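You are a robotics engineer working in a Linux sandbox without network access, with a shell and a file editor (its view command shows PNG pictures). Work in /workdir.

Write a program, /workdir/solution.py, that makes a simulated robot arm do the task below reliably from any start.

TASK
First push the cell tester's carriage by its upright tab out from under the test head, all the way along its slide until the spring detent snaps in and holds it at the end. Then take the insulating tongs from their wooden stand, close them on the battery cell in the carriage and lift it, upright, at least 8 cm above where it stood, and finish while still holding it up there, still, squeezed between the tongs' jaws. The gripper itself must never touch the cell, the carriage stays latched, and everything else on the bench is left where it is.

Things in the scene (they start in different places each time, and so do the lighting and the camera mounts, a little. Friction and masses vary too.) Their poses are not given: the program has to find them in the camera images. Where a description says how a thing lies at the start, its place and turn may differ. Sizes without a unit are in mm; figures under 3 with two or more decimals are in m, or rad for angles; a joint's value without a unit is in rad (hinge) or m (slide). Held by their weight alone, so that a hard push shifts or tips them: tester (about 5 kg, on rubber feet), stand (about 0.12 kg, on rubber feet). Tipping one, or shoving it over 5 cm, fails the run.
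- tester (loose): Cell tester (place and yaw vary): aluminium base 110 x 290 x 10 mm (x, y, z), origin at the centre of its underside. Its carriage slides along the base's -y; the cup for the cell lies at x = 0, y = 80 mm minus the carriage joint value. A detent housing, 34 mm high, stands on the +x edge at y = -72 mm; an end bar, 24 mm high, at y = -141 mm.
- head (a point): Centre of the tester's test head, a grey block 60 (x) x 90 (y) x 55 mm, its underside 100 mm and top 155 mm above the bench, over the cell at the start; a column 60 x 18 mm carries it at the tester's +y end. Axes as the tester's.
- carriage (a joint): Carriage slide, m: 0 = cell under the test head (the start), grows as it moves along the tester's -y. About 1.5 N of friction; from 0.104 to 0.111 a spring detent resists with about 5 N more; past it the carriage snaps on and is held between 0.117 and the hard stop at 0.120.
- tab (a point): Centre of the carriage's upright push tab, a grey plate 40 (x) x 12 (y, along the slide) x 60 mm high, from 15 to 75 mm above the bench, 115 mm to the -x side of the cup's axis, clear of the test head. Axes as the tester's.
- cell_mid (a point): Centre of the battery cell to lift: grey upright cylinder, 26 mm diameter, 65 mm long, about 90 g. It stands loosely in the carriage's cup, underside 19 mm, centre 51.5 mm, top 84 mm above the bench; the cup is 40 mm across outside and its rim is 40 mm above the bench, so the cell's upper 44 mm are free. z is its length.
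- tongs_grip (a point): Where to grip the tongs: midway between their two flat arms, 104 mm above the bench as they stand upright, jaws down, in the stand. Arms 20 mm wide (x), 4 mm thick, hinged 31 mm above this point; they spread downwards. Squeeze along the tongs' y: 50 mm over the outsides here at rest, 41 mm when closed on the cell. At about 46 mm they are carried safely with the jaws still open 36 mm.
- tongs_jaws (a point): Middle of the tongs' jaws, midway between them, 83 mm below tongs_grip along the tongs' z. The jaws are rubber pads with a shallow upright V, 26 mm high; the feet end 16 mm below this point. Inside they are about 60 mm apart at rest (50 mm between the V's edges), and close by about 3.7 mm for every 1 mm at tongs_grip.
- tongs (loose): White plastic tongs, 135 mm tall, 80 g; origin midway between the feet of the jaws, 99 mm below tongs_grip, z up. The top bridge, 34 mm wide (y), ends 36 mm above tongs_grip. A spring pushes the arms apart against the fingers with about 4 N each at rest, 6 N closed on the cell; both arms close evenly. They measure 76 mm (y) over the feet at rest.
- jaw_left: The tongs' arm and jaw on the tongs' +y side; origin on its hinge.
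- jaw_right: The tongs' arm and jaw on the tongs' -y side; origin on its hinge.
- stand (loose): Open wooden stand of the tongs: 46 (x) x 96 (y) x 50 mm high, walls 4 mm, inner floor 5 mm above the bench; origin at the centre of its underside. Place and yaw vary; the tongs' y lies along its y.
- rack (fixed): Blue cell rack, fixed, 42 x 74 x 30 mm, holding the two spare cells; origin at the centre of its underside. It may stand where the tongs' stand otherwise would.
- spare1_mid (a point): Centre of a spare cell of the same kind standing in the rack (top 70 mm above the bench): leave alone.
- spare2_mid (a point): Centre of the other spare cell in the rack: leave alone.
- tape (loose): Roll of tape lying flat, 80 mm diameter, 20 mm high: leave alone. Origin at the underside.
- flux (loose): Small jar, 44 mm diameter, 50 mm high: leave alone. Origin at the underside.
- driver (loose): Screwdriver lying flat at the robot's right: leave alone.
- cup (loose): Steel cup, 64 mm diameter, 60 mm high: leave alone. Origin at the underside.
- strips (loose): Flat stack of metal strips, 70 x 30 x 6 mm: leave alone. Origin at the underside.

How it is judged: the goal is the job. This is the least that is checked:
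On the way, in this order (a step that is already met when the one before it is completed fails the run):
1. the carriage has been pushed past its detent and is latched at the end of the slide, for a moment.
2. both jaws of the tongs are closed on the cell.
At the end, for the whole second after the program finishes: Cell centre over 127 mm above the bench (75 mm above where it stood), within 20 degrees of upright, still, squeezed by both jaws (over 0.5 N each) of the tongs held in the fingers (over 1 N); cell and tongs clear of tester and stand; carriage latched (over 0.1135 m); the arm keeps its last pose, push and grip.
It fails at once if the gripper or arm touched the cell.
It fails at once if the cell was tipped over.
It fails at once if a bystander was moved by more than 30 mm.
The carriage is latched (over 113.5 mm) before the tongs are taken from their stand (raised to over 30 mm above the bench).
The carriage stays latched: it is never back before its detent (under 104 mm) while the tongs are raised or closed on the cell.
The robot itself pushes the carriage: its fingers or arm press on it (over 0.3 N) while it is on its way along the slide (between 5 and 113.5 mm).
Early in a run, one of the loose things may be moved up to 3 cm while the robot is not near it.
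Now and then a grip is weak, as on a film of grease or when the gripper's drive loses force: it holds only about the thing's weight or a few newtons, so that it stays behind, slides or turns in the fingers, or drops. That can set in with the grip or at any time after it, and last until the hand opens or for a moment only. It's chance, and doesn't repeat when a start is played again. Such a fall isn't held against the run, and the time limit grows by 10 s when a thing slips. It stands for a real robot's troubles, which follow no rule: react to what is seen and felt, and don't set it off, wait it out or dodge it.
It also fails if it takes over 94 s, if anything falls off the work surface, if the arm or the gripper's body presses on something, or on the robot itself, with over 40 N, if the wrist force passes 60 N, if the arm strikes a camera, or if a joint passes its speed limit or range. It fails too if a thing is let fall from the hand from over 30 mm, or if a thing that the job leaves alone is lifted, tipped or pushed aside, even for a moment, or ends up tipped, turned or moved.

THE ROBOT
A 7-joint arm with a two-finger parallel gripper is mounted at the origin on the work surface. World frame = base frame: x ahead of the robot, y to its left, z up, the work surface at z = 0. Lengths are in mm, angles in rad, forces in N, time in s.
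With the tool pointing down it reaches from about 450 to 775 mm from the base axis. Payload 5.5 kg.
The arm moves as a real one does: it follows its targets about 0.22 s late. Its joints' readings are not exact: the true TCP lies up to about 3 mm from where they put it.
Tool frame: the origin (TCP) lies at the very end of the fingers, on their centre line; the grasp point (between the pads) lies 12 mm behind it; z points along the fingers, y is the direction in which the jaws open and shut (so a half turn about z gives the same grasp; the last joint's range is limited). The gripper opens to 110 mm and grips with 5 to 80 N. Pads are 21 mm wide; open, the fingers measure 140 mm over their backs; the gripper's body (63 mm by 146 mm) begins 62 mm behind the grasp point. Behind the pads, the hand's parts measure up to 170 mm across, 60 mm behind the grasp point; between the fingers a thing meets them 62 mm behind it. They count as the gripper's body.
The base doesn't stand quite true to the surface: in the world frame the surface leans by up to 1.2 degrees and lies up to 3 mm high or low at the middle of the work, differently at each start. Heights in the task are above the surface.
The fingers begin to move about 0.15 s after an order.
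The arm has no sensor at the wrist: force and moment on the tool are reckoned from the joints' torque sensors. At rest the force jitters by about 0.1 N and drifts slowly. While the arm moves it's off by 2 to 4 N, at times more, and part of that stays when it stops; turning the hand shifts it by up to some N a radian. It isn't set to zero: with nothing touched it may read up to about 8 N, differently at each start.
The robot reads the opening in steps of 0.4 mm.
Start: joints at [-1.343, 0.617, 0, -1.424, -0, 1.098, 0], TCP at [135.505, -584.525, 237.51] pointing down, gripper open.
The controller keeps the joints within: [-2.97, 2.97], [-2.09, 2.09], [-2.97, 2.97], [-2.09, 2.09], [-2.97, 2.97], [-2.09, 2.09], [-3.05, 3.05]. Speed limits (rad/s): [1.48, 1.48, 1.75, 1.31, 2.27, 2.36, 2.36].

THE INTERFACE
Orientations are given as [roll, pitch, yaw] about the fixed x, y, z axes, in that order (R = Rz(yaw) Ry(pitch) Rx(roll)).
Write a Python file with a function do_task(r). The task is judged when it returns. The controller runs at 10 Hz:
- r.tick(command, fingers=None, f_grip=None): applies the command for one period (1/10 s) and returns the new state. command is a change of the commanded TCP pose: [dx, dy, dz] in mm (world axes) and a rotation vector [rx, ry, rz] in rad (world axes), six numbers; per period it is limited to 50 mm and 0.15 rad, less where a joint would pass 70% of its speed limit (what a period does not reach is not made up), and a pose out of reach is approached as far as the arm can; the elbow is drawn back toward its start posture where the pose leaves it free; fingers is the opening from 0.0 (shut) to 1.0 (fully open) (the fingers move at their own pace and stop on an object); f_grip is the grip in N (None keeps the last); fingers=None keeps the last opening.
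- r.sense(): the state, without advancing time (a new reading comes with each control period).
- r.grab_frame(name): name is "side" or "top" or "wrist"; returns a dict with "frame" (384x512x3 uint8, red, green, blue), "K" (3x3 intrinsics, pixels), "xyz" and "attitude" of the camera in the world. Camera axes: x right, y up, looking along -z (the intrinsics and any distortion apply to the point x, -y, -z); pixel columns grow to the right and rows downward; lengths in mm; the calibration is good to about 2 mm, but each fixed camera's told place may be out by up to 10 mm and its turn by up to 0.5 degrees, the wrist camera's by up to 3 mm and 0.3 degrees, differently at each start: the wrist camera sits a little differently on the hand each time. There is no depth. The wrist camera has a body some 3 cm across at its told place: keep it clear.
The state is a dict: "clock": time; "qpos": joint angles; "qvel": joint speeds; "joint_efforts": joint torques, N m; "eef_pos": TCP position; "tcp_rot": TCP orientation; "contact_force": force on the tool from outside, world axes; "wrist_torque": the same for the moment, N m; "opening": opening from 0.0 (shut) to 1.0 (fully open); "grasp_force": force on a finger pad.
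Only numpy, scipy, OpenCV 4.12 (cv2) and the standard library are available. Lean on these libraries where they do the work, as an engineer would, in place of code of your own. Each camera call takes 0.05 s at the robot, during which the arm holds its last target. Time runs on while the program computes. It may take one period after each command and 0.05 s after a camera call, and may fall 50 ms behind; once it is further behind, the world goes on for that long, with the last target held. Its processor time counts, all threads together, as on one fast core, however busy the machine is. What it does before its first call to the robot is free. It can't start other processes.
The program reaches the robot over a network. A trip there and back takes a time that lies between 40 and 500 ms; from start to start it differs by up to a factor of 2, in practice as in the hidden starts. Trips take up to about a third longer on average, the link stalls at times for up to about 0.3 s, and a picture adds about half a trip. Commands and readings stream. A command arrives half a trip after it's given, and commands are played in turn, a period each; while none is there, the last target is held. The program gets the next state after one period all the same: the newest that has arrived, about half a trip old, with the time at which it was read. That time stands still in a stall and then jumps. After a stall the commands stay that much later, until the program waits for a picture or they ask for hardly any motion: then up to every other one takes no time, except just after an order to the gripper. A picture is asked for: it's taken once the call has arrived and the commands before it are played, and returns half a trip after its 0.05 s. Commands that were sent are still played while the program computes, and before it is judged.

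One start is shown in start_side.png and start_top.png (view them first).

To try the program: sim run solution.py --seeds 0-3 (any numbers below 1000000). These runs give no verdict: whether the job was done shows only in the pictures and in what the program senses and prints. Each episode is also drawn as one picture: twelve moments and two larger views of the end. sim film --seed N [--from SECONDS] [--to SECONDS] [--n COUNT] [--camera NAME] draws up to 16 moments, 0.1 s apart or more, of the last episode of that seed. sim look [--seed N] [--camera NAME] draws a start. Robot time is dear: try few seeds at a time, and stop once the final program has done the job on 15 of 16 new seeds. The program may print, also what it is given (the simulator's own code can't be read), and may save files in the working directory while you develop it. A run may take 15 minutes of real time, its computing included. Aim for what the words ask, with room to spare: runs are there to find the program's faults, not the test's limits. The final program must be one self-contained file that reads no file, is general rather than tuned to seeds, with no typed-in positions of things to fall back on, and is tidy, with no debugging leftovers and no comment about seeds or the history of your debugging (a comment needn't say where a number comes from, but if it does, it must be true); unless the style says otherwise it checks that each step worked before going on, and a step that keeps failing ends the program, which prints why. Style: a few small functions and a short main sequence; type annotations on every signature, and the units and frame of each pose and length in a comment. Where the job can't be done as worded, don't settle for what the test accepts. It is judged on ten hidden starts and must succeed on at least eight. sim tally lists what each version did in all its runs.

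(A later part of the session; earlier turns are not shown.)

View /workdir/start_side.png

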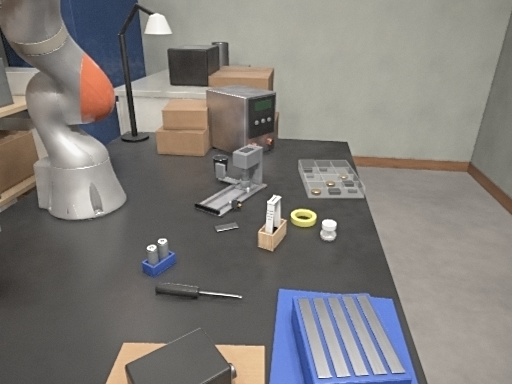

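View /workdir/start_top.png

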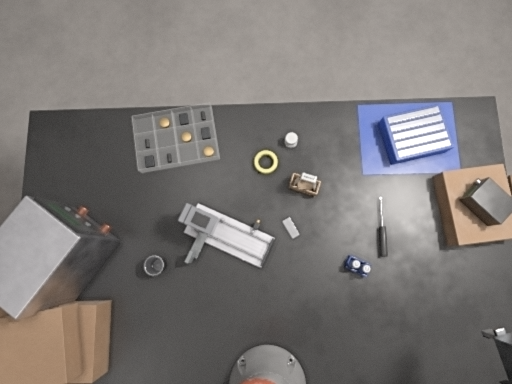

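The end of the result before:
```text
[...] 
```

View /workdir/m2.png

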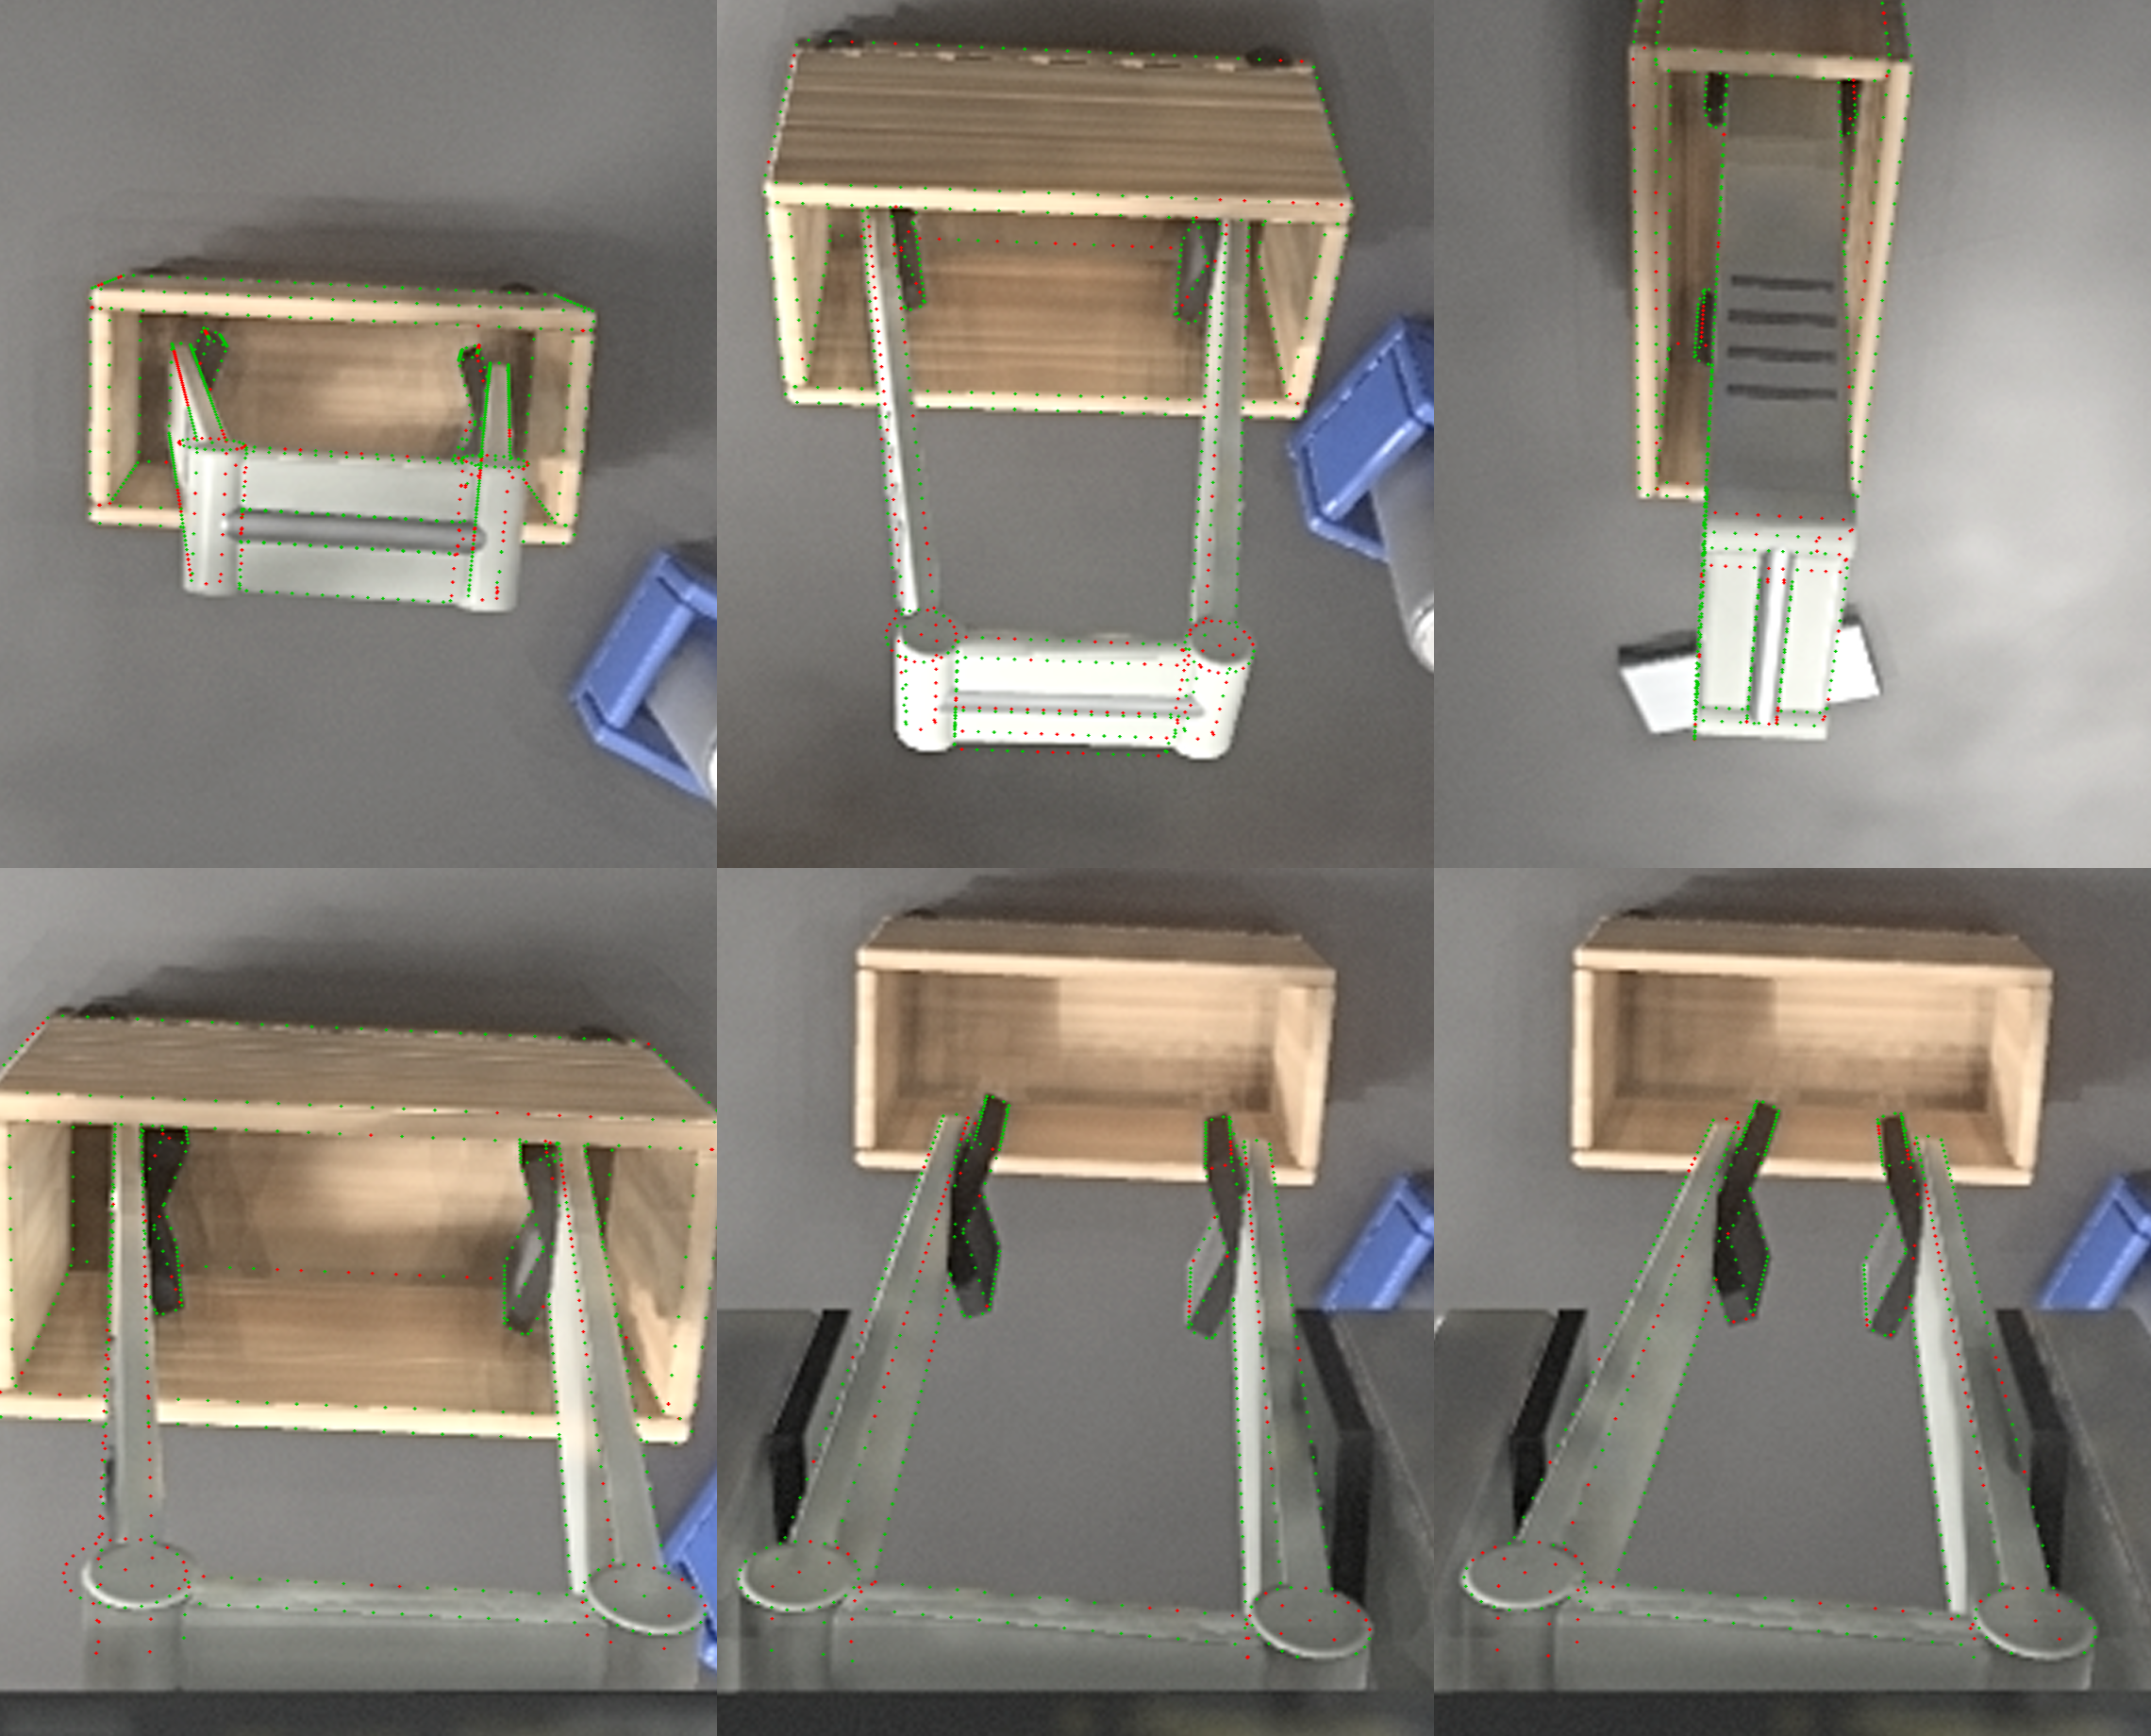

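```bash
cd /workdir; cat > solution.py <<'E'
"""Latch the cell tester's carriage, take the tongs and lift the cell with them.

Lengths are in mm, angles in rad, forces in N, times in s. A pose is a 4x4 matrix; it is
in the world (base) frame unless said otherwise. Things are found by fitting models of
their edges to the pictures: roughly in the top camera's, exactly in the wrist camera's.
"""
from __future__ import annotations

from dataclasses import dataclass, field, replace
from functools import cached_property, lru_cache
from itertools import product
from typing import Any, Callable, Sequence

import cv2
import numpy as np
from scipy.spatial.transform import Rotation

Array = np.ndarray
Numbers = Sequence[float] | Array
Solid = tuple[Array, Array]  # a box: the pose of its centre and its half size (mm)

PERIOD = 0.1           # s, of the controller
STROKE = 110.0         # mm, the gripper's full opening
GRIP = 25.0            # N, most that the fingers press with
TRAVEL_Z = 250.0       # mm, world: TCP height at which hand and tongs clear the bench's things
WORK_CENTRE = (575.0, 0.0, 0.0)  # mm, world: middle of the area that the top picture is searched in
WORK_HALF = (200.0, 420.0)       # mm, world x and y: half the size of that area

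CUP_Y = 80.0           # mm, tester frame: the cup and the tab at the start of the slide
TAB_X = -117.0         # mm, tester frame: where the fingers meet the tab
PUSH_Z = 52.0          # mm, tester frame: TCP height for the push
PUSH_GAP = 19.5        # mm along the slide, from the tab's middle to the TCP of the pushing hand
PUSH_LEAN = 0.2        # rad: the wrist leans away from the base, to reach a tab that is near it
LATCHED = 115.0        # mm of slide beyond which the detent holds the carriage
CELL_TOP = 84.5        # mm, tester frame: the cell's top face
CLAMP_DEPTH = 19.0     # mm from the cell's top face down to the middle of the jaws
LIFT = 100.0           # mm that the cell is raised by
LEAST_LIFT = 86.0      # mm: the 80 asked for, and room for the error of seeing it

GRIP_Z = 104.0         # mm, stand frame: the tongs' grip point, the origin of the tongs frame here
JAWS_Z = -83.0         # mm, tongs frame: middle of the jaws
CARRY_OPENING = 46.5   # mm between the pads: tongs held, their jaws open
CARRY_CLOSURE = 8.0    # mm that each jaw has closed by at that opening
CELL_CLOSURE = 16.5    # mm that each jaw has closed by on the cell

FAINT_EDGE, STRONG_EDGE = 0.03, 0.05  # change of log brightness per pixel
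EDGE_NOISE = 1.5                      # pixels


class StepFailed(Exception):
    """A step did not work; the message says why."""


def require(condition: bool, reason: str) -> None:
    if not condition:
        raise StepFailed(reason)


# ------------------------------------------------------------------ poses

def pose(xyz: Numbers = (0, 0, 0), rpy: Numbers = (0, 0, 0)) -> Array:
    """Pose from a position (mm) and roll, pitch, yaw (rad), both in the parent frame."""
    result = np.eye(4)
    result[:3, :3], result[:3, 3] = Rotation.from_euler("xyz", rpy).as_matrix(), xyz
    return result


def carry(frame: Array, points: Numbers) -> Array:
    """Points (mm) given in `frame`, expressed in that frame's parent."""
    return np.asarray(points, float) @ frame[:3, :3].T + frame[:3, 3]


def between(start: Array, end: Array) -> Array:
    """Shift (mm) and rotation vector (rad) from one pose to another, in their parent's axes."""
    turn = Rotation.from_matrix(end[:3, :3] @ start[:3, :3].T).as_rotvec()
    return np.r_[end[:3, 3] - start[:3, 3], turn]


def raised(frame: Array, height: float) -> Array:
    """The world pose `frame`, moved up by `height` (mm)."""
    return pose((0, 0, height)) @ frame


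def hand_at(frame: Array, xyz: Numbers, lean: float = 0.0) -> Array:
    """World pose of the tool pointing down at `xyz` (mm) in `frame`, camera to the frame's +x."""
    return frame @ pose(xyz, (0, np.pi + lean, 0))


TONGS_IN_HAND = pose((0, 0, -12), (0, np.pi, 0))  # tool frame: the tongs, gripped as intended


# ------------------------------------------------------------------ edge models

@dataclass
class Shape:
    """Points on a thing's edges (mm), their unit tangents, and the boxes that can hide them."""
    points: Array
    tangents: Array
    solids: list[Solid]

    def at(self, frame: Array) -> Shape:
        """This shape, given in `frame`, expressed in that frame's parent."""
        return Shape(carry(frame, self.points), self.tangents @ frame[:3, :3].T,
                     [(frame @ centre, half) for centre, half in self.solids])


Model = Callable[[float], Shape]  # a thing's shape in its own frame, for a joint value (mm)


def join(*parts: Shape) -> Shape:
    """One shape of several that are given in the same frame."""
    return Shape(np.vstack([p.points for p in parts]), np.vstack([p.tangents for p in parts]),
                 [solid for p in parts for solid in p.solids])


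def block(centre: Numbers, size: Numbers) -> Shape:
    """Box (mm, the thing's frame) that hides what is in or behind it but shows no edges."""
    return Shape(np.zeros((0, 3)), np.zeros((0, 3)), [(pose(centre), np.array(size) / 2)])


def line(middle: Numbers, axis: int, length: float, gap: float) -> Shape:
    """Straight edge along an axis of the thing's frame, a point about every `gap`; all in mm."""
    count = max(1, round(length / gap))
    tangents = np.tile(np.eye(3)[axis], (count, 1))
    along = ((np.arange(count) + 0.5) / count - 0.5) * length
    return Shape(middle + along[:, None] * tangents, tangents, [])


def box(centre: Numbers, size: Numbers, gap: float) -> Shape:
    """Solid box with its twelve edges, a point about every `gap`; all in mm, the thing's frame."""
    return join(block(centre, size),
                *[line(centre + np.roll([0, a, b], axis) * size, axis, size[axis], gap)
                  for axis, a, b in product(range(3), (-0.5, 0.5), (-0.5, 0.5))])


def ring(frame: Array, radius: float, count: int) -> Shape:
    """Circle (radius in mm) about the z axis of `frame`, a pose in the thing's frame."""
    angle = np.linspace(0, 2 * np.pi, count, endpoint=False)
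    c, s = np.cos(angle), np.sin(angle)
    return Shape(radius * np.c_[c, s, 0 * c], np.c_[-s, c, 0 * c], []).at(frame)


@lru_cache
def tester_model(slide: float) -> Shape:
    """The tester in its own frame (mm), its carriage `slide` mm along the slide."""
    y = CUP_Y - slide
    return join(box((0, 0, 5), (110, 290, 10), 7),            # base
                box((0, -142, 17), (100, 7.5, 14), 10),       # end bar
                box((64, -72, 25), (22, 15.5, 18), 7),        # detent housing
                box((4.5, 81, 127.5), (59.5, 88, 55), 8),     # head
                box((4.5, 80, 156.5), (36.5, 50.5, 2), 7),    # plate on the head
                box((4.5, 134, 82.5), (59.5, 18, 145), 10),   # column
                box((-116, y, 45), (39.5, 11.5, 60), 5),      # tab
                box((-72.5, y, 19.5), (87, 30, 4), 5))        # the tab's arm


@lru_cache
def stand_model(_: float) -> Shape:
    """The stand's four walls in its own frame (mm)."""
    return join(*[box((20.8 * s, 0, 25.5), (3.7, 95.4, 49), 4) for s in (-1, 1)],
                *[box((0, 45.8 * s, 25.5), (38, 3.7, 49), 4) for s in (-1, 1)])


@lru_cache
def cell_model(_: float) -> Shape:
    """The rim and the terminal on the cell's top face (mm), origin at the face's centre."""
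    return join(ring(pose(), 11.0, 48), ring(pose(), 6.1, 24))


@lru_cache
def tongs_model(closure: float) -> Shape:
    """The tongs (mm), origin at the grip point, each jaw `closure` mm further in than at rest."""
    pads = [box((0, 0, 0), (14.5, 3.8, 26), 2.5).at(pose((6.2 * s, -4.2, -114.4), (0, 0, -0.335 * s)))
            for s in (-1, 1)]
    arm = join(box((0, 0, -64), (19.8, 4, 128), 6), *pads)
    knuckle = join(block((0, 0, 0), (20, 7, 7)), line((0, 4.3, 0), 0, 20, 2),
                   *[ring(pose((10 * s, 0, 0), (0, np.pi / 2, 0)), 4.4, 20) for s in (-1, 1)])
    side = join(arm.at(pose(rpy=(0.125 - closure / 114, 0, 0))), knuckle).at(pose((0, 19.1, 31)))
    bridge = join(block((0, 0, 32.6), (19.2, 34, 3.4)),
                  *[line((9.6 * s, 0, z), 1, 28, 1.5) for s in (-1, 1) for z in (30.9, 34.3)],
                  *[line((2.1 * s, 0, 36), 1, 28, 2) for s in (-1, 1)])
    return join(side, side.at(pose(rpy=(0, 0, np.pi))), bridge)


@lru_cache
def finger_model(opening: float) -> Shape:
    """Pads and fingers in the tool frame (mm) at an opening (mm)."""
    return join(*[box((0, s * (opening / 2 + 1.5), -13), (21, 3, 26), 1.5) for s in (-1, 1)],
                *[box((0, s * (opening / 2 + 9), -40), (21, 12, 80), 4) for s in (-1, 1)])


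# ------------------------------------------------------------------ fitting models to pictures

@dataclass
class View:
    """A picture (log brightness per colour), its intrinsics (pixels) and where it was taken."""
    image: Array
    K: Array
    camera: Array  # world pose; x right, y down, z ahead
    solids: list[Solid] = field(default_factory=list)  # world frame: what blocks the sight
    blurred: dict[float, Array] = field(default_factory=dict)

    def project(self, points: Array) -> Array:
        """Pixels of world points (mm)."""
        rays = (points - self.camera[:3, 3]) @ self.camera[:3, :3] @ self.K.T
        return rays[..., :2] / rays[..., 2:]

    def behind(self, shape: Shape) -> View:
        """This view, with the world-frame `shape` in the way too."""
        return replace(self, solids=self.solids + shape.solids)

    def edges(self, blur: float) -> Array:
        """The picture's edge layers, blurred by `blur` pixels."""
        if not self.blurred:
            self.blurred[0] = edge_layers(self.image)
        if blur not in self.blurred:
            self.blurred[blur] = cv2.GaussianBlur(self.blurred[0], (0, 0), blur)
        return self.blurred[blur]


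@dataclass
class Fit:
    """A thing's world pose, its joint value (mm), and how well its edges match there (0 to 1)."""
    pose: Array
    joint: float = 0.0
    match: float = 0.0


def take_view(r: Any, camera: str) -> View:
    """A picture from the named camera, at its told world pose."""
    shot = r.grab_frame(camera)
    return View(np.log(shot["frame"].astype(np.float32) + 30), np.array(shot["K"]),
                pose(shot["xyz"], shot["attitude"]) @ pose(rpy=(np.pi, 0, 0)))


def edge_layers(image: Array) -> Array:
    """Edge strength, 0 to 1, for 12 directions of the normal: 12 pictures, one below the other."""
    gx, gy = (cv2.Sobel(image, cv2.CV_32F, *order, scale=1 / 8) for order in ((1, 0), (0, 1)))
    xx, xy, yy = (cv2.transform(p, np.ones((1, 3)) / 3) for p in (gx * gx, gx * gy, gy * gy))
    strength = (xx + yy) / (xx + yy + STRONG_EDGE ** 2)
    direction = cv2.phase(xx - yy, 2 * xy)  # twice the normal's angle
    return np.vstack([strength * np.maximum(np.cos(direction - k * np.pi / 6) - 0.6, 0) / 0.4
                      for k in range(12)])


def seen_edges(view: View, shape: Shape) -> tuple[Array, Array, Array]:
    """Indices, pixels and image normals of the unhidden edge points of a world-frame shape."""
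    pixels = view.project(shape.points)
    along = view.project(shape.points + shape.tangents) - pixels
    length = np.linalg.norm(along, axis=1) + 1e-9
    seen = np.all((pixels > 4) & (pixels < np.array(view.image.shape[1::-1]) - 5), axis=1)
    seen &= length > 0.2 * np.median(length)
    for centre, half in shape.solids + view.solids:
        inverse, inner = np.linalg.inv(centre), half - 0.2
        eye = carry(inverse, view.camera[:3, 3])
        ray = carry(inverse, shape.points) - eye + 1e-9
        a, b = (-inner - eye) / ray, (inner - eye) / ray
        enter, leave = np.minimum(a, b).max(axis=1), np.maximum(a, b).min(axis=1)
        seen &= (enter > leave) | (enter > 1) | (leave < 0)
    normals = along[:, ::-1] * (1, -1) / length[:, None]
    return np.flatnonzero(seen), pixels[seen], normals[seen]


def search(view: View, model: Model, guess: Fit, bounds: Numbers, blurs: Numbers) -> Fit:
    """Best match of a model to the picture's edges, by an evolving random search about `guess`.

    `bounds` is how far the guess may be out, in its own frame: x, y, z (mm), roll, pitch,
    yaw (rad) and the joint (mm). `blurs` is the blur (pixels) of the edges at each stage.
    """
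    shape = model(guess.joint)
    index, _, normals = seen_edges(view, shape.at(guess.pose))
    if len(index) < 20:
        return replace(guess, match=0.0)
    thin = np.linspace(0, len(index) - 1, min(len(index), 200)).astype(int)
    points = shape.points[index[thin]]
    motion = model(guess.joint + 1).points[index[thin]] - points  # mm per mm of the joint
    columns = np.c_[points, motion, np.ones(len(thin))].T.astype(np.float32)
    height = view.image.shape[0]
    layers = np.round(np.arctan2(normals[thin, 1], normals[thin, 0]) * 12 / np.pi) % 12
    to_image = view.K @ (np.linalg.inv(view.camera) @ guess.pose)[:3]

    def score(tries: Array, blur: float) -> Array:
        """Mean edge strength under the model for each row of changes, ordered as `bounds`."""
        turn = to_image[:, :3] @ Rotation.from_rotvec(tries[:, 3:6]).as_matrix()
        shift = tries[:, :3] @ to_image[:, :3].T + to_image[:, 3]
        matrices = np.dstack([turn, turn * tries[:, 6, None, None], shift]).transpose(1, 0, 2)
        u, v, w = matrices.astype(np.float32) @ columns
        rows = np.clip(v / w, 0, height - 1) + (layers * height).astype(np.float32)
        return cv2.remap(view.edges(blur), u / w, rows, cv2.INTER_LINEAR).mean(axis=1)

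    rng, bounds = np.random.default_rng(0), np.asarray(bounds, float)
    tries = rng.uniform(-1, 1, (8000, 7)) * bounds
    for blur in np.repeat(blurs, 4):
        elite = tries[np.argsort(-score(tries, blur))[:100]]
        a, b, c = elite[rng.integers(len(elite), size=(3, 1000))]
        tries = np.vstack([elite, np.clip(a + rng.random((1000, 1)) * (b - c), -bounds, bounds)])
    best = tries[0]
    turn = Rotation.from_rotvec(best[3:6]).as_euler("xyz")
    return Fit(guess.pose @ pose(best[:3], turn), guess.joint + best[6], score(tries[:1], blurs[-1])[0])


def nearest_edges(image: Array, pixels: Array, normals: Array, reach: float) -> tuple[Array, Array]:
    """Distance (pixels) along each normal to the best edge within `reach`, and its weight, 0 to 1."""
    steps = np.arange(-reach - 0.5, reach + 0.51, 0.25)
    across = pixels[:, None] + steps[:, None] * normals[:, None]
    tangents = (normals[:, ::-1] * (1, -1))[:, None]
    profile = sum(cv2.remap(image, (across + t * tangents).astype(np.float32), None, cv2.INTER_CUBIC)
                  for t in (-1, 0, 1)) / 3
    slope = np.sqrt(np.mean((profile[:, 4:] - profile[:, :-4]) ** 2, axis=2))
    peaks = slope[:, 1:-1] * (slope[:, 1:-1] >= np.maximum(slope[:, :-2], slope[:, 2:]))
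    pick = np.argmax(peaks * np.exp(-(steps[3:-3] / reach) ** 2), axis=1)
    strength = peaks[np.arange(len(pick)), pick] ** 2
    return steps[3:-3][pick], strength / (strength + FAINT_EDGE ** 2)


def refine(view: View, model: Model, guess: Fit, spread: Numbers) -> Fit:
    """Robust least-squares fit of a model's edges to the picture's, from a close `guess`.

    `spread` is the guess's standard deviation, in the order and frame of search's `bounds`.
    The match is the share of the model's edge points that lie on an edge in the picture.
    """
    def changed(x: Array) -> Fit:
        """The guess after the change x, which is in units of `spread`."""
        x = x * spread
        return Fit(guess.pose @ pose(x[:3], x[3:6]), guess.joint + x[6])

    def in_world(x: Array) -> Shape:
        return model(changed(x).joint).at(changed(x).pose)

    change = np.zeros(7)
    for reach in (4, 3, 2, 2):
        index, pixels, normals = seen_edges(view, in_world(change))
        if len(index) < 20:
            return replace(guess, match=0.0)
        gap, found = nearest_edges(view.image, pixels, normals, reach)
        nudged = np.array([in_world(change + 0.01 * unit).points[index] for unit in np.eye(7)])
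        slopes = np.sum((view.project(nudged) - pixels) * normals, axis=2).T / 0.01
        step = np.zeros(7)
        for _ in range(4):
            weighted = slopes.T * found / (1 + ((gap - slopes @ step) / (0.3 * reach)) ** 2)
            step = np.linalg.solve(weighted @ slopes + EDGE_NOISE ** 2 * np.eye(7),
                                   weighted @ gap - EDGE_NOISE ** 2 * change)
        change = change + step
    return replace(changed(change), match=np.mean((found > 0.3) & (np.abs(gap - slopes @ step) < 0.8)))


def locate(view: View, model: Model, guess: Fit, bounds: Numbers) -> Fit:
    """Search a wrist picture for a model within `bounds` of `guess` (see search), then refine."""
    spread = np.minimum(np.array(bounds) / 2, (3, 3, 3, 0.03, 0.03, 0.03, 3))
    return refine(view, model, search(view, model, guess, bounds, (4.0, 2.0, 1.0)), spread)


def spot_tester(top: View) -> Fit:
    """Rough world pose of the tester, from the top picture."""
    guesses = []
    for y, yaw in product((-0.5, 0.5), np.arange(-1.2, 1.3, 0.4)):
        middle = Fit(pose(np.add(WORK_CENTRE, (0, y * WORK_HALF[1], 0)), (0, 0, yaw)))
        guesses.append(search(top, tester_model, middle, (260, 260, 0, 0, 0, 0.25, 0), (2.0,)))
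    best = sorted(guesses, key=lambda fit: -fit.match)[:4]
    fits = [search(top, tester_model, fit, (25, 25, 0, 0, 0, 0.15, 0), (1.0,)) for fit in best]
    return max(fits, key=lambda fit: fit.match)


def spot_stand(top: View) -> Fit:
    """Rough world pose of the stand: the wood-coloured patch of its size in the top picture."""
    red, green, blue = cv2.split(cv2.GaussianBlur(top.image, (0, 0), 0.7))
    warmth = red - blue - np.median(red - blue)
    wood = cv2.morphologyEx(np.uint8((warmth > 0.12) & (red > green)), cv2.MORPH_CLOSE, np.ones((3, 3)))
    patches = []
    for outline in cv2.findContours(wood, cv2.RETR_EXTERNAL, cv2.CHAIN_APPROX_NONE)[0]:
        rays = np.c_[outline[:, 0], np.ones(len(outline))] @ np.linalg.inv(top.K).T @ top.camera[:3, :3].T
        rim = top.camera[:3, 3] + rays * (40 - top.camera[2, 3]) / rays[:, 2:]  # mm, world, at z = 40
        centre, size, degrees = cv2.minAreaRect(rim[:, :2].astype(np.float32))
        yaw = (np.radians(degrees) + np.pi / 2 * (size[0] > size[1]) + np.pi / 2) % np.pi - np.pi / 2
        misfit = np.hypot(min(size) - 48, max(size) - 100)  # mm
        if misfit < 25 and np.all(np.abs(np.subtract(centre, WORK_CENTRE[:2])) < WORK_HALF):
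            patches.append((misfit, Fit(pose((*centre, 0), (0, 0, yaw)))))
    require(bool(patches), "the stand is not in the top picture")
    return min(patches, key=lambda patch: patch[0])[1]


# ------------------------------------------------------------------ the arm

class Arm:
    """The robot, with the pose it was last sent to and its wrist camera's calibration."""

    def __init__(self, r: Any) -> None:
        self.r = r
        self.state = r.sense()
        self.target = self.tool         # world pose of the tool as commanded
        self.fingers = STROKE           # mm, opening as commanded
        self.camera_error = np.zeros(3)  # mm, tool frame: told less true place of the wrist camera

    @property
    def tool(self) -> Array:
        """World pose of the tool as read."""
        return pose(self.state["eef_pos"], self.state["tcp_rot"])

    @property
    def opening(self) -> float:
        """Opening (mm) as read."""
        return self.state["opening"] * STROKE

    def step(self, goal: Array) -> None:
        """Command the world pose `goal` for one period."""
        self.state = self.r.tick(between(self.target, goal), self.fingers / STROKE, GRIP)
        self.target = goal

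    def wait(self, done: Callable[[], bool], limit: float) -> bool:
        """Hold the pose until `done`, for `limit` (s) at most; says whether it came true."""
        for _ in range(round(limit / PERIOD)):
            self.step(self.target)
            if done():
                return True
        return False

    def glide(self, goal: Array, speed: float, most_force: float = 25.0) -> None:
        """Command a smooth straight move to the world pose `goal` at up to `speed` (mm/s)."""
        start, way, unloaded = self.target, between(self.target, goal), self.state["contact_force"]
        periods = max(np.linalg.norm(way[:3]) / speed, np.linalg.norm(way[3:]) / 0.8) / PERIOD
        shares = np.convolve(np.ones(int(periods) + 1), (1, 2, 2, 1))
        for share in np.cumsum(shares) / shares.sum():
            here = pose(start[:3, 3] + share * way[:3])
            here[:3, :3] = Rotation.from_rotvec(share * way[3:]).as_matrix() @ start[:3, :3]
            self.step(here)
            if np.linalg.norm(self.state["contact_force"] - unloaded) > most_force:
                self.glide(self.tool, speed, np.inf)
                raise StepFailed("the hand ran into something")

    def move(self, goal: Array, speed: float, most_force: float = 25.0) -> None:
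        """Glide to the world pose `goal`, come to rest there and make up what the arm fell short."""
        def there() -> bool:
            error = between(self.tool, goal)
            return np.linalg.norm(error[:3]) < 0.5 and np.linalg.norm(error[3:]) < 0.003

        for _ in range(3):
            self.glide(goal, speed, most_force)
            if self.wait(there, 1.8):
                return
            self.target = self.tool
        raise StepFailed("the arm does not reach its goal")

    def travel(self, goal: Array, speed: float) -> None:
        """Move to the world pose `goal` at up to `speed` (mm/s), going round the arm's base."""
        start, end = (complex(*p[:2, 3]) for p in (self.target, goal))  # mm, world x + iy
        if abs(np.angle(end / start)) > 0.9:
            middle = start * np.sqrt(end / start)
            halfway = pose((middle.real, middle.imag, max(self.target[2, 3], goal[2, 3])))
            turn = Rotation.from_rotvec(between(self.target, goal)[3:] / 2)
            halfway[:3, :3] = turn.as_matrix() @ self.target[:3, :3]
            self.glide(halfway, speed)
        self.move(goal, speed)

    def rise(self, speed: float = 150.0) -> None:
        """Glide straight up to the travel height at up to `speed` (mm/s)."""
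        self.glide(raised(self.target, max(0.0, TRAVEL_Z - self.target[2, 3])), speed)

    def set_fingers(self, opening: float, duration: float = 0.0) -> None:
        """Command an opening (mm), evenly over `duration` (s); with none, from the next period."""
        for self.fingers in np.linspace(self.fingers, opening, round(duration / PERIOD) + 1)[1:]:
            self.step(self.target)
        self.fingers = opening

    def look(self) -> View:
        """Wrist picture of the arm at rest, with the hand's body as an obstacle to the sight."""
        view = take_view(self.r, "wrist")
        self.state = self.r.sense()
        view.camera[:3, 3] -= self.tool[:3, :3] @ self.camera_error
        return view.behind(block((0, 0, -134), (63, 170, 100)).at(self.tool))

    def past_fingers(self, view: View) -> View:
        """The wrist picture `view`, with the fingers as obstacles too."""
        fingers = [block((0, s * (self.opening / 2 + 7.5), -40), (25, 19, 84)) for s in (-1, 1)]
        return view.behind(join(*fingers).at(self.tool))


# ------------------------------------------------------------------ the steps

def calibrate_camera(arm: Arm) -> None:
    """Find the wrist camera's true place on the hand from where it sees the open fingers."""
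    fit = locate(arm.look(), finger_model, Fit(arm.tool, arm.opening), (5, 5, 5, 0, 0, 0, 0))
    require(fit.match > 0.5, "the wrist camera does not see the fingers")
    arm.camera_error += carry(np.linalg.inv(arm.tool), fit.pose[:3, 3])


def see_tester(arm: Arm, guess: Fit, shift: float, slide: float) -> Fit:
    """Fit the tester, up to `shift` (mm) from the guess, its carriage up to `slide` (mm)."""
    bounds = (shift, shift, 8, 0.025, 0.025, shift / 200, slide)
    fit = locate(arm.past_fingers(arm.look()), tester_model, guess, bounds)
    require(fit.match > 0.55, "the wrist camera does not find the tester")
    return fit


def latch_carriage(arm: Arm, tester: Fit) -> None:
    """Push the carriage by its tab until it is seen to be latched; keeps `tester` up to date."""
    def behind_tab(slide: float, height: float = PUSH_Z) -> Array:
        """World pose of the hand that has pushed to `slide` (mm), at `height` (mm, tester frame)."""
        return hand_at(tester.pose, (TAB_X, CUP_Y - slide + PUSH_GAP, height), PUSH_LEAN)

    def update(shift: float, slide: float) -> None:
        fit = see_tester(arm, tester, shift, slide)
        tester.pose, tester.joint = fit.pose, fit.joint

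    arm.rise()
    arm.travel(hand_at(tester.pose, (-50, 10, TRAVEL_Z + 20)), 280)
    arm.set_fingers(0.0)
    update(45, 15 if tester.joint else 2)
    for end in (117.0, 119.0, 121.0):  # mm of slide
        arm.move(behind_tab(tester.joint - 10, 190), 200)
        update(35, 2)
        arm.glide(behind_tab(tester.joint - 10, 100), 150)
        arm.move(behind_tab(tester.joint - 10), 80)
        arm.glide(behind_tab(max(tester.joint, 98.0)), 60)
        arm.glide(behind_tab(end), 20, 38)
        arm.wait(lambda: np.linalg.norm(between(arm.tool, arm.target)[:3]) < 0.5, 1.5)
        arm.glide(behind_tab(end - 8), 60, np.inf)
        arm.glide(behind_tab(end - 8, 190), 150)
        arm.set_fingers(80.0)
        arm.move(hand_at(tester.pose, (-40, -20, TRAVEL_Z)), 200)
        tester.joint = 112.0
        update(10, 12)
        if tester.joint > LATCHED:
            return
        arm.set_fingers(0.0)
    raise StepFailed(f"the carriage stays at {tester.joint:.0f} mm, short of the latch")


def see_tongs_in_stand(arm: Arm, stand: Fit, shift: float) -> Array:
    """World pose of the tongs in the stand, which is up to `shift` (mm) from `stand`; updates it."""
    view = arm.past_fingers(arm.look())
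    fit = locate(view, stand_model, stand, (shift, shift, 8, 0.02, 0.02, shift / 150, 0))
    require(fit.match > 0.5, "the wrist camera does not find the stand")
    stand.pose = fit.pose
    tongs = locate(view.behind(stand_model(0).at(stand.pose)), tongs_model,
                   Fit(stand.pose @ pose((0, 0, GRIP_Z))), (9, 9, 3, 0.02, 0.02, 0.2, 1))
    require(tongs.match > 0.5, "the tongs are not standing in their stand")
    return tongs.pose


def see_tongs_in_hand(arm: Arm, view: View, closure: float) -> Fit:
    """The tongs between the fingers, each jaw closed by about `closure` (mm); world frame."""
    guess = Fit(arm.tool @ TONGS_IN_HAND, closure)
    fit = locate(view, tongs_model, guess, (4, 1.5, 4, 0.06, 0.06, 0.1, 3))
    require(fit.match > 0.6, "the tongs are not in the hand as gripped")
    return fit


def take_tongs(arm: Arm, stand: Fit) -> None:
    """Grip the tongs in the stand and raise them to the travel height."""
    arm.set_fingers(80.0)
    arm.rise()
    arm.travel(hand_at(stand.pose, (-20, 0, 215)), 250)
    tongs = see_tongs_in_stand(arm, stand, 45)
    arm.move(hand_at(tongs, (-20, 0, 60)), 150)
    tongs = see_tongs_in_stand(arm, stand, 8)
    grasp = tongs @ np.linalg.inv(TONGS_IN_HAND)
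    arm.glide(raised(grasp, 55), 100)
    arm.set_fingers(64.0)
    arm.move(grasp, 100)
    arm.set_fingers(CARRY_OPENING, 0.8)
    arm.wait(lambda: arm.opening < CARRY_OPENING + 0.6, 1.5)
    require(arm.state["grasp_force"] > 2, "the fingers do not feel the tongs")
    arm.move(raised(grasp, 60), 80)
    see_tongs_in_hand(arm, arm.look(), CARRY_CLOSURE)


def lift_cell(arm: Arm, tester: Fit) -> None:
    """Close the held tongs on the cell and lift it."""
    cell = Fit(tester.pose @ pose((0, CUP_Y - tester.joint, CELL_TOP)))
    arm.glide(raised(arm.target, 215 - arm.target[2, 3]), 100)
    arm.travel(hand_at(cell.pose, (0, 0, 125)), 180)
    view = arm.look()
    tongs = see_tongs_in_hand(arm, view, CARRY_CLOSURE)
    cell = locate(view.behind(tongs_model(tongs.joint).at(tongs.pose)), cell_model, cell, (8, 8, 0, 0, 0, 0, 0))
    require(cell.match > 0.5, "the cell is not standing in the carriage")
    clamp = cell.pose @ pose((0, 0, -CLAMP_DEPTH - JAWS_Z)) @ np.linalg.inv(tongs.pose) @ arm.tool
    arm.glide(raised(clamp, 50), 60)
    arm.move(clamp, 50, 10)
    arm.look()
    arm.set_fingers(36.0, 1.0)
    arm.wait(lambda: arm.state["grasp_force"] > 0.7 * GRIP, 1.5)
    arm.look()
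    arm.move(raised(clamp, LIFT), 60)
    view = arm.look()
    tongs = see_tongs_in_hand(arm, view, CELL_CLOSURE)
    held = locate(view, cell_model, Fit(tongs.pose @ pose((0, 0, JAWS_Z + CLAMP_DEPTH))), (5, 5, 8, 0, 0, 0, 0))
    require(held.match > 0.5, "the cell did not come up with the tongs")


def do_task(r: Any) -> None:
    arm = Arm(r)
    try:
        top = take_view(r, "top")
        tester, stand = spot_tester(top), spot_stand(top)
        calibrate_camera(arm)
        latch_carriage(arm, tester)
        take_tongs(arm, stand)
        lift_cell(arm, tester)
    except StepFailed as failure:
        print(f"Stopped: {failure}.")
E
cat > dev.py <<'E'
import importlib,os,pickle,time,cv2,numpy as np
import solution as V
globals().update({k:v for k,v in vars(V).items() if not k.startswith('__')})
np.set_printoptions(precision=2,suppress=True,linewidth=160)
def mkview(f):
    class R: grab_frame=staticmethod(lambda n:f)
    return take_view(R,'')
def draw(v,items,sc=3,crop=None):
    im=np.clip(np.exp(v.image)-30,0,255).astype(np.uint8)[...,::-1]
    im=cv2.resize(im,None,fx=sc,fy=sc,interpolation=cv2.INTER_CUBIC)
    for sh in items:
        i,p,n=seen_edges(v,sh)
        if not len(i): continue
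        g,f=nearest_edges(v.image,p,n,2)
        for q,a,b in zip(p,g,f):
            cv2.circle(im,tuple((((q+.5)*sc-.5)*16).round().astype(int).tolist()),int(6*sc),(0,200,0) if b>.3 and abs(a)<.8 else (0,0,255),-1,cv2.LINE_AA,4)
    if crop: im=im[crop[1]*sc:crop[3]*sc,crop[0]*sc:crop[2]*sc]
    return im
def show(f): return f"{f.pose[:3,3]} rpy {np.degrees(Rotation.from_matrix(f.pose[:3,:3]).as_euler('xyz'))} j {f.joint:.2f} m {f.match:.2f}"
def grid(ims,c,name='m.png'):
    while len(ims)%c: ims.append(ims[0]*0)
    cv2.imwrite(name,np.vstack([np.hstack(ims[i:i+c]) for i in range(0,len(ims),c)]))
E
cat > t2.py <<'E'
from dev import *
cv2.setNumThreads(1)
f=dict(pickle.load(open('data/ex0_0.pkl','rb'))[0][1]); ims=[]
for i in [*range(1,7),*range(8,48)]:
    f['frame']=cv2.imread(f'pics/look_{i}.png')[...,::-1].copy(); v=mkview(f); t=time.time()
    a=spot_tester(v); t=time.time()-t
    try: b=spot_stand(v)
    except StepFailed: b=Fit(pose())
    tab=carry(a.pose,[(-117,110-q,0) for q in range(0,130,10)])
    print(i,show(a),'tabr %.0f'%np.hypot(*tab.T[:2]).min(),'|',b.pose[:2,3],'%.0f %.2f'%(np.hypot(*b.pose[:2,3]),t))
    ims.append(draw(v,[tester_model(0).at(a.pose),stand_model(0).at(b.pose)],1,(110,110,400,290)))
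grid(ims,7)
E
OMP_NUM_THREADS=1 python3 t2.py
```

View /workdir/m.png

```text
1 [514.83 222.68   0.  ] rpy [ 0.    0.   37.18] j 0.00 m 0.46 tabr 428 | [ 528.59 -150.72] 550 0.60
2 [504.18 160.78   0.  ] rpy [  0.     0.   -32.35] j 0.00 m 0.47 tabr 454 | [ 515.82 -133.34] 533 0.53
3 [631.88  53.7    0.  ] rpy [ 0.    0.   12.56] j 0.00 m 0.49 tabr 511 | [ 596.02 -248.67] 646 0.55
4 [556.07 100.26   0.  ] rpy [  0.     0.   -27.71] j 0.00 m 0.50 tabr 471 | [ 396.21 -124.89] 415 0.56
5 [551.31 238.64   0.  ] rpy [0.   0.   5.96] j 0.00 m 0.45 tabr 487 | [ 514.29 -267.68] 580 0.48
6 [485.41  84.79   0.  ] rpy [  0.     0.   -13.06] j 0.00 m 0.49 tabr 383 | [ 658.81 -181.51] 683 0.46
8 [577.8  279.38   0.  ] rpy [0.   0.   1.11] j 0.00 m 0.46 tabr 533 | [ 461.11 -110.08] 474 0.48
9 [613.52  93.35   0.  ] rpy [0.   0.   3.68] j 0.00 m 0.46 tabr 503 | [ 537.4  -236.83] 587 0.48
10 [537.46 173.7    0.  ] rpy [ 0.    0.   -1.91] j 0.00 m 0.48 tabr 452 | [0. 0.] 0 0.49
11 [591.47 215.91   0.  ] rpy [  0.     0.   -26.97] j 0.00 m 0.43 tabr 548 | [688.72 -87.65] 694 0.51
12 [451.12 207.79   0.  ] rpy [ 0.    0.   -9.24] j 0.00 m 0.43 tabr 398 | [ 528.27 -100.22] 538 0.54
13 [578.06 177.17   0.  ] rpy [ 0.    0.   -7.53] j 0.00 m 0.44 tabr 496 | [ 623.25 -140.72] 639 0.57
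14 [537.86 181.75   0.  ] rpy [ 0.    0.   -9.08] j 0.00 m 0.45 tabr 462 | [539.53 -88.51] 547 0.54
15 [549.9  237.85   0.  ] rpy [ 0.    0.   10.69] j 0.00 m 0.44 tabr 483 | [ 495.82 -256.96] 558 0.56
16 [543.64  94.97   0.  ] rpy [  0.     0.   -30.11] j 0.00 m 0.50 tabr 461 | [ 434.58 -102.72] 447 0.59
17 [543.14  79.48   0.  ] rpy [ 0.    0.   -2.41] j 0.00 m 0.49 tabr 432 | [ 568.82 -200.92] 603 0.54
18 [512.24  28.78   0.  ] rpy [  0.     0.   -34.76] j 0.00 m 0.51 tabr 420 | [ 622.01 -219.19] 660 0.57
19 [570.06 109.15   0.  ] rpy [  0.     0.   -28.78] j 0.00 m 0.46 tabr 489 | [ 513.07 -278.68] 584 0.62
20 [496.54  84.05   0.  ] rpy [  0.    0.  -21.8] j 0.00 m 0.49 tabr 402 | [ 519.76 -286.92] 594 0.63
21 [552.48 128.8    0.  ] rpy [ 0.    0.   16.15] j 0.00 m 0.50 tabr 449 | [ 434.85 -277.24] 516 0.59
22 [491.7  192.93   0.  ] rpy [  0.     0.   -21.21] j 0.00 m 0.45 tabr 441 | [452.04 -43.5 ] 454 0.61
23 [604.68  99.97   0.  ] rpy [0.   0.   2.89] j 0.00 m 0.47 tabr 496 | [ 642.32 -190.48] 670 0.55
24 [538.38 206.08   0.  ] rpy [  0.     0.   -12.08] j 0.00 m 0.47 tabr 476 | [ 520.76 -257.44] 581 0.55
25 [523.7  203.29   0.  ] rpy [ 0.    0.   -3.93] j 0.00 m 0.49 tabr 453 | [ 553.62 -293.73] 627 0.63
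26 [541.82  53.28   0.  ] rpy [ 0.    0.   -3.05] j 0.00 m 0.52 tabr 427 | [ 486.16 -240.14] 542 0.55
27 [617.16 220.78   0.  ] rpy [ 0.    0.   20.25] j 0.00 m 0.41 tabr 538 | [ 663.05 -145.95] 679 0.66
28 [615.4  218.48   0.  ] rpy [ 0.    0.   12.96] j 0.00 m 0.44 tabr 536 | [ 529.64 -281.61] 600 0.69
29 [608.72 268.44   0.  ] rpy [ 0.    0.   -3.43] j 0.00 m 0.44 tabr 558 | [ 478.35 -206.74] 521 0.76
30 [548.26  73.86   0.  ] rpy [  0.     0.   -14.66] j 0.00 m 0.53 tabr 443 | [ 539.17 -312.58] 623 0.75
31 [478.75 115.02   0.  ] rpy [  0.     0.   -13.59] j 0.00 m 0.50 tabr 386 | [ 578.78 -205.18] 614 0.74
32 [585.45 176.12   0.  ] rpy [0.   0.   9.17] j 0.00 m 0.43 tabr 494 | [ 571.32 -236.72] 618 0.79
33 [558.18 211.83   0.  ] rpy [  0.     0.   -14.96] j 0.00 m 0.47 tabr 500 | [442.25 -64.09] 447 0.82
34 [583.45  67.39   0.  ] rpy [ 0.    0.   -7.65] j 0.00 m 0.47 tabr 472 | [0. 0.] 0 0.72
35 [595.82  87.85   0.  ] rpy [ 0.    0.   -3.02] j 0.00 m 0.45 tabr 486 | [ 470.46 -103.45] 482 0.61
36 [568.75 223.24   0.  ] rpy [ 0.    0.   17.75] j 0.00 m 0.43 tabr 494 | [ 509.01 -181.44] 540 0.66
37 [577.09 178.33   0.  ] rpy [ 0.    0.   11.93] j 0.00 m 0.45 tabr 487 | [ 519.01 -248.04] 575 0.71
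38 [495.77  97.28   0.  ] rpy [ 0.    0.   -6.93] j 0.00 m 0.48 tabr 392 | [ 549.31 -343.68] 648 0.70
39 [598.38  -5.42   0.  ] rpy [0.   0.   6.18] j 0.00 m 0.43 tabr 477 | [ 383.66 -321.68] 501 0.64
40 [548.85 190.35   0.  ] rpy [  0.     0.   -10.02] j 0.00 m 0.46 tabr 476 | [ 551.98 -171.25] 578 0.64
41 [576.1  244.84   0.  ] rpy [ 0.    0.   -5.56] j 0.00 m 0.47 tabr 521 | [ 501.22 -327.32] 599 0.58
42 [581.44 150.93   0.  ] rpy [ 0.    0.   25.34] j 0.00 m 0.46 tabr 473 | [ 601.1  -248.83] 651 0.60
43 [667.57 145.57   0.  ] rpy [0.   0.   6.25] j 0.00 m 0.41 tabr 566 | [ 516.1  -118.14] 529 0.64
44 [586.56 130.33   0.  ] rpy [ 0.    0.   -1.06] j 0.00 m 0.50 tabr 485 | [ 381.38 -309.99] 491 0.70
45 [540.62 181.1    0.  ] rpy [ 0.    0.   47.21] j 0.00 m 0.46 tabr 417 | [ 650.85 -199.22] 681 0.64
46 [561.33 201.28   0.  ] rpy [ 0.    0.   23.15] j 0.00 m 0.44 tabr 478 | [ 531.45 -275.45] 599 0.65
47 [553.29   4.62   0.  ] rpy [ 0.   0.  -5.1] j 0.00 m 0.50 tabr 436 | [ 631.43 -251.24] 680 0.67
```

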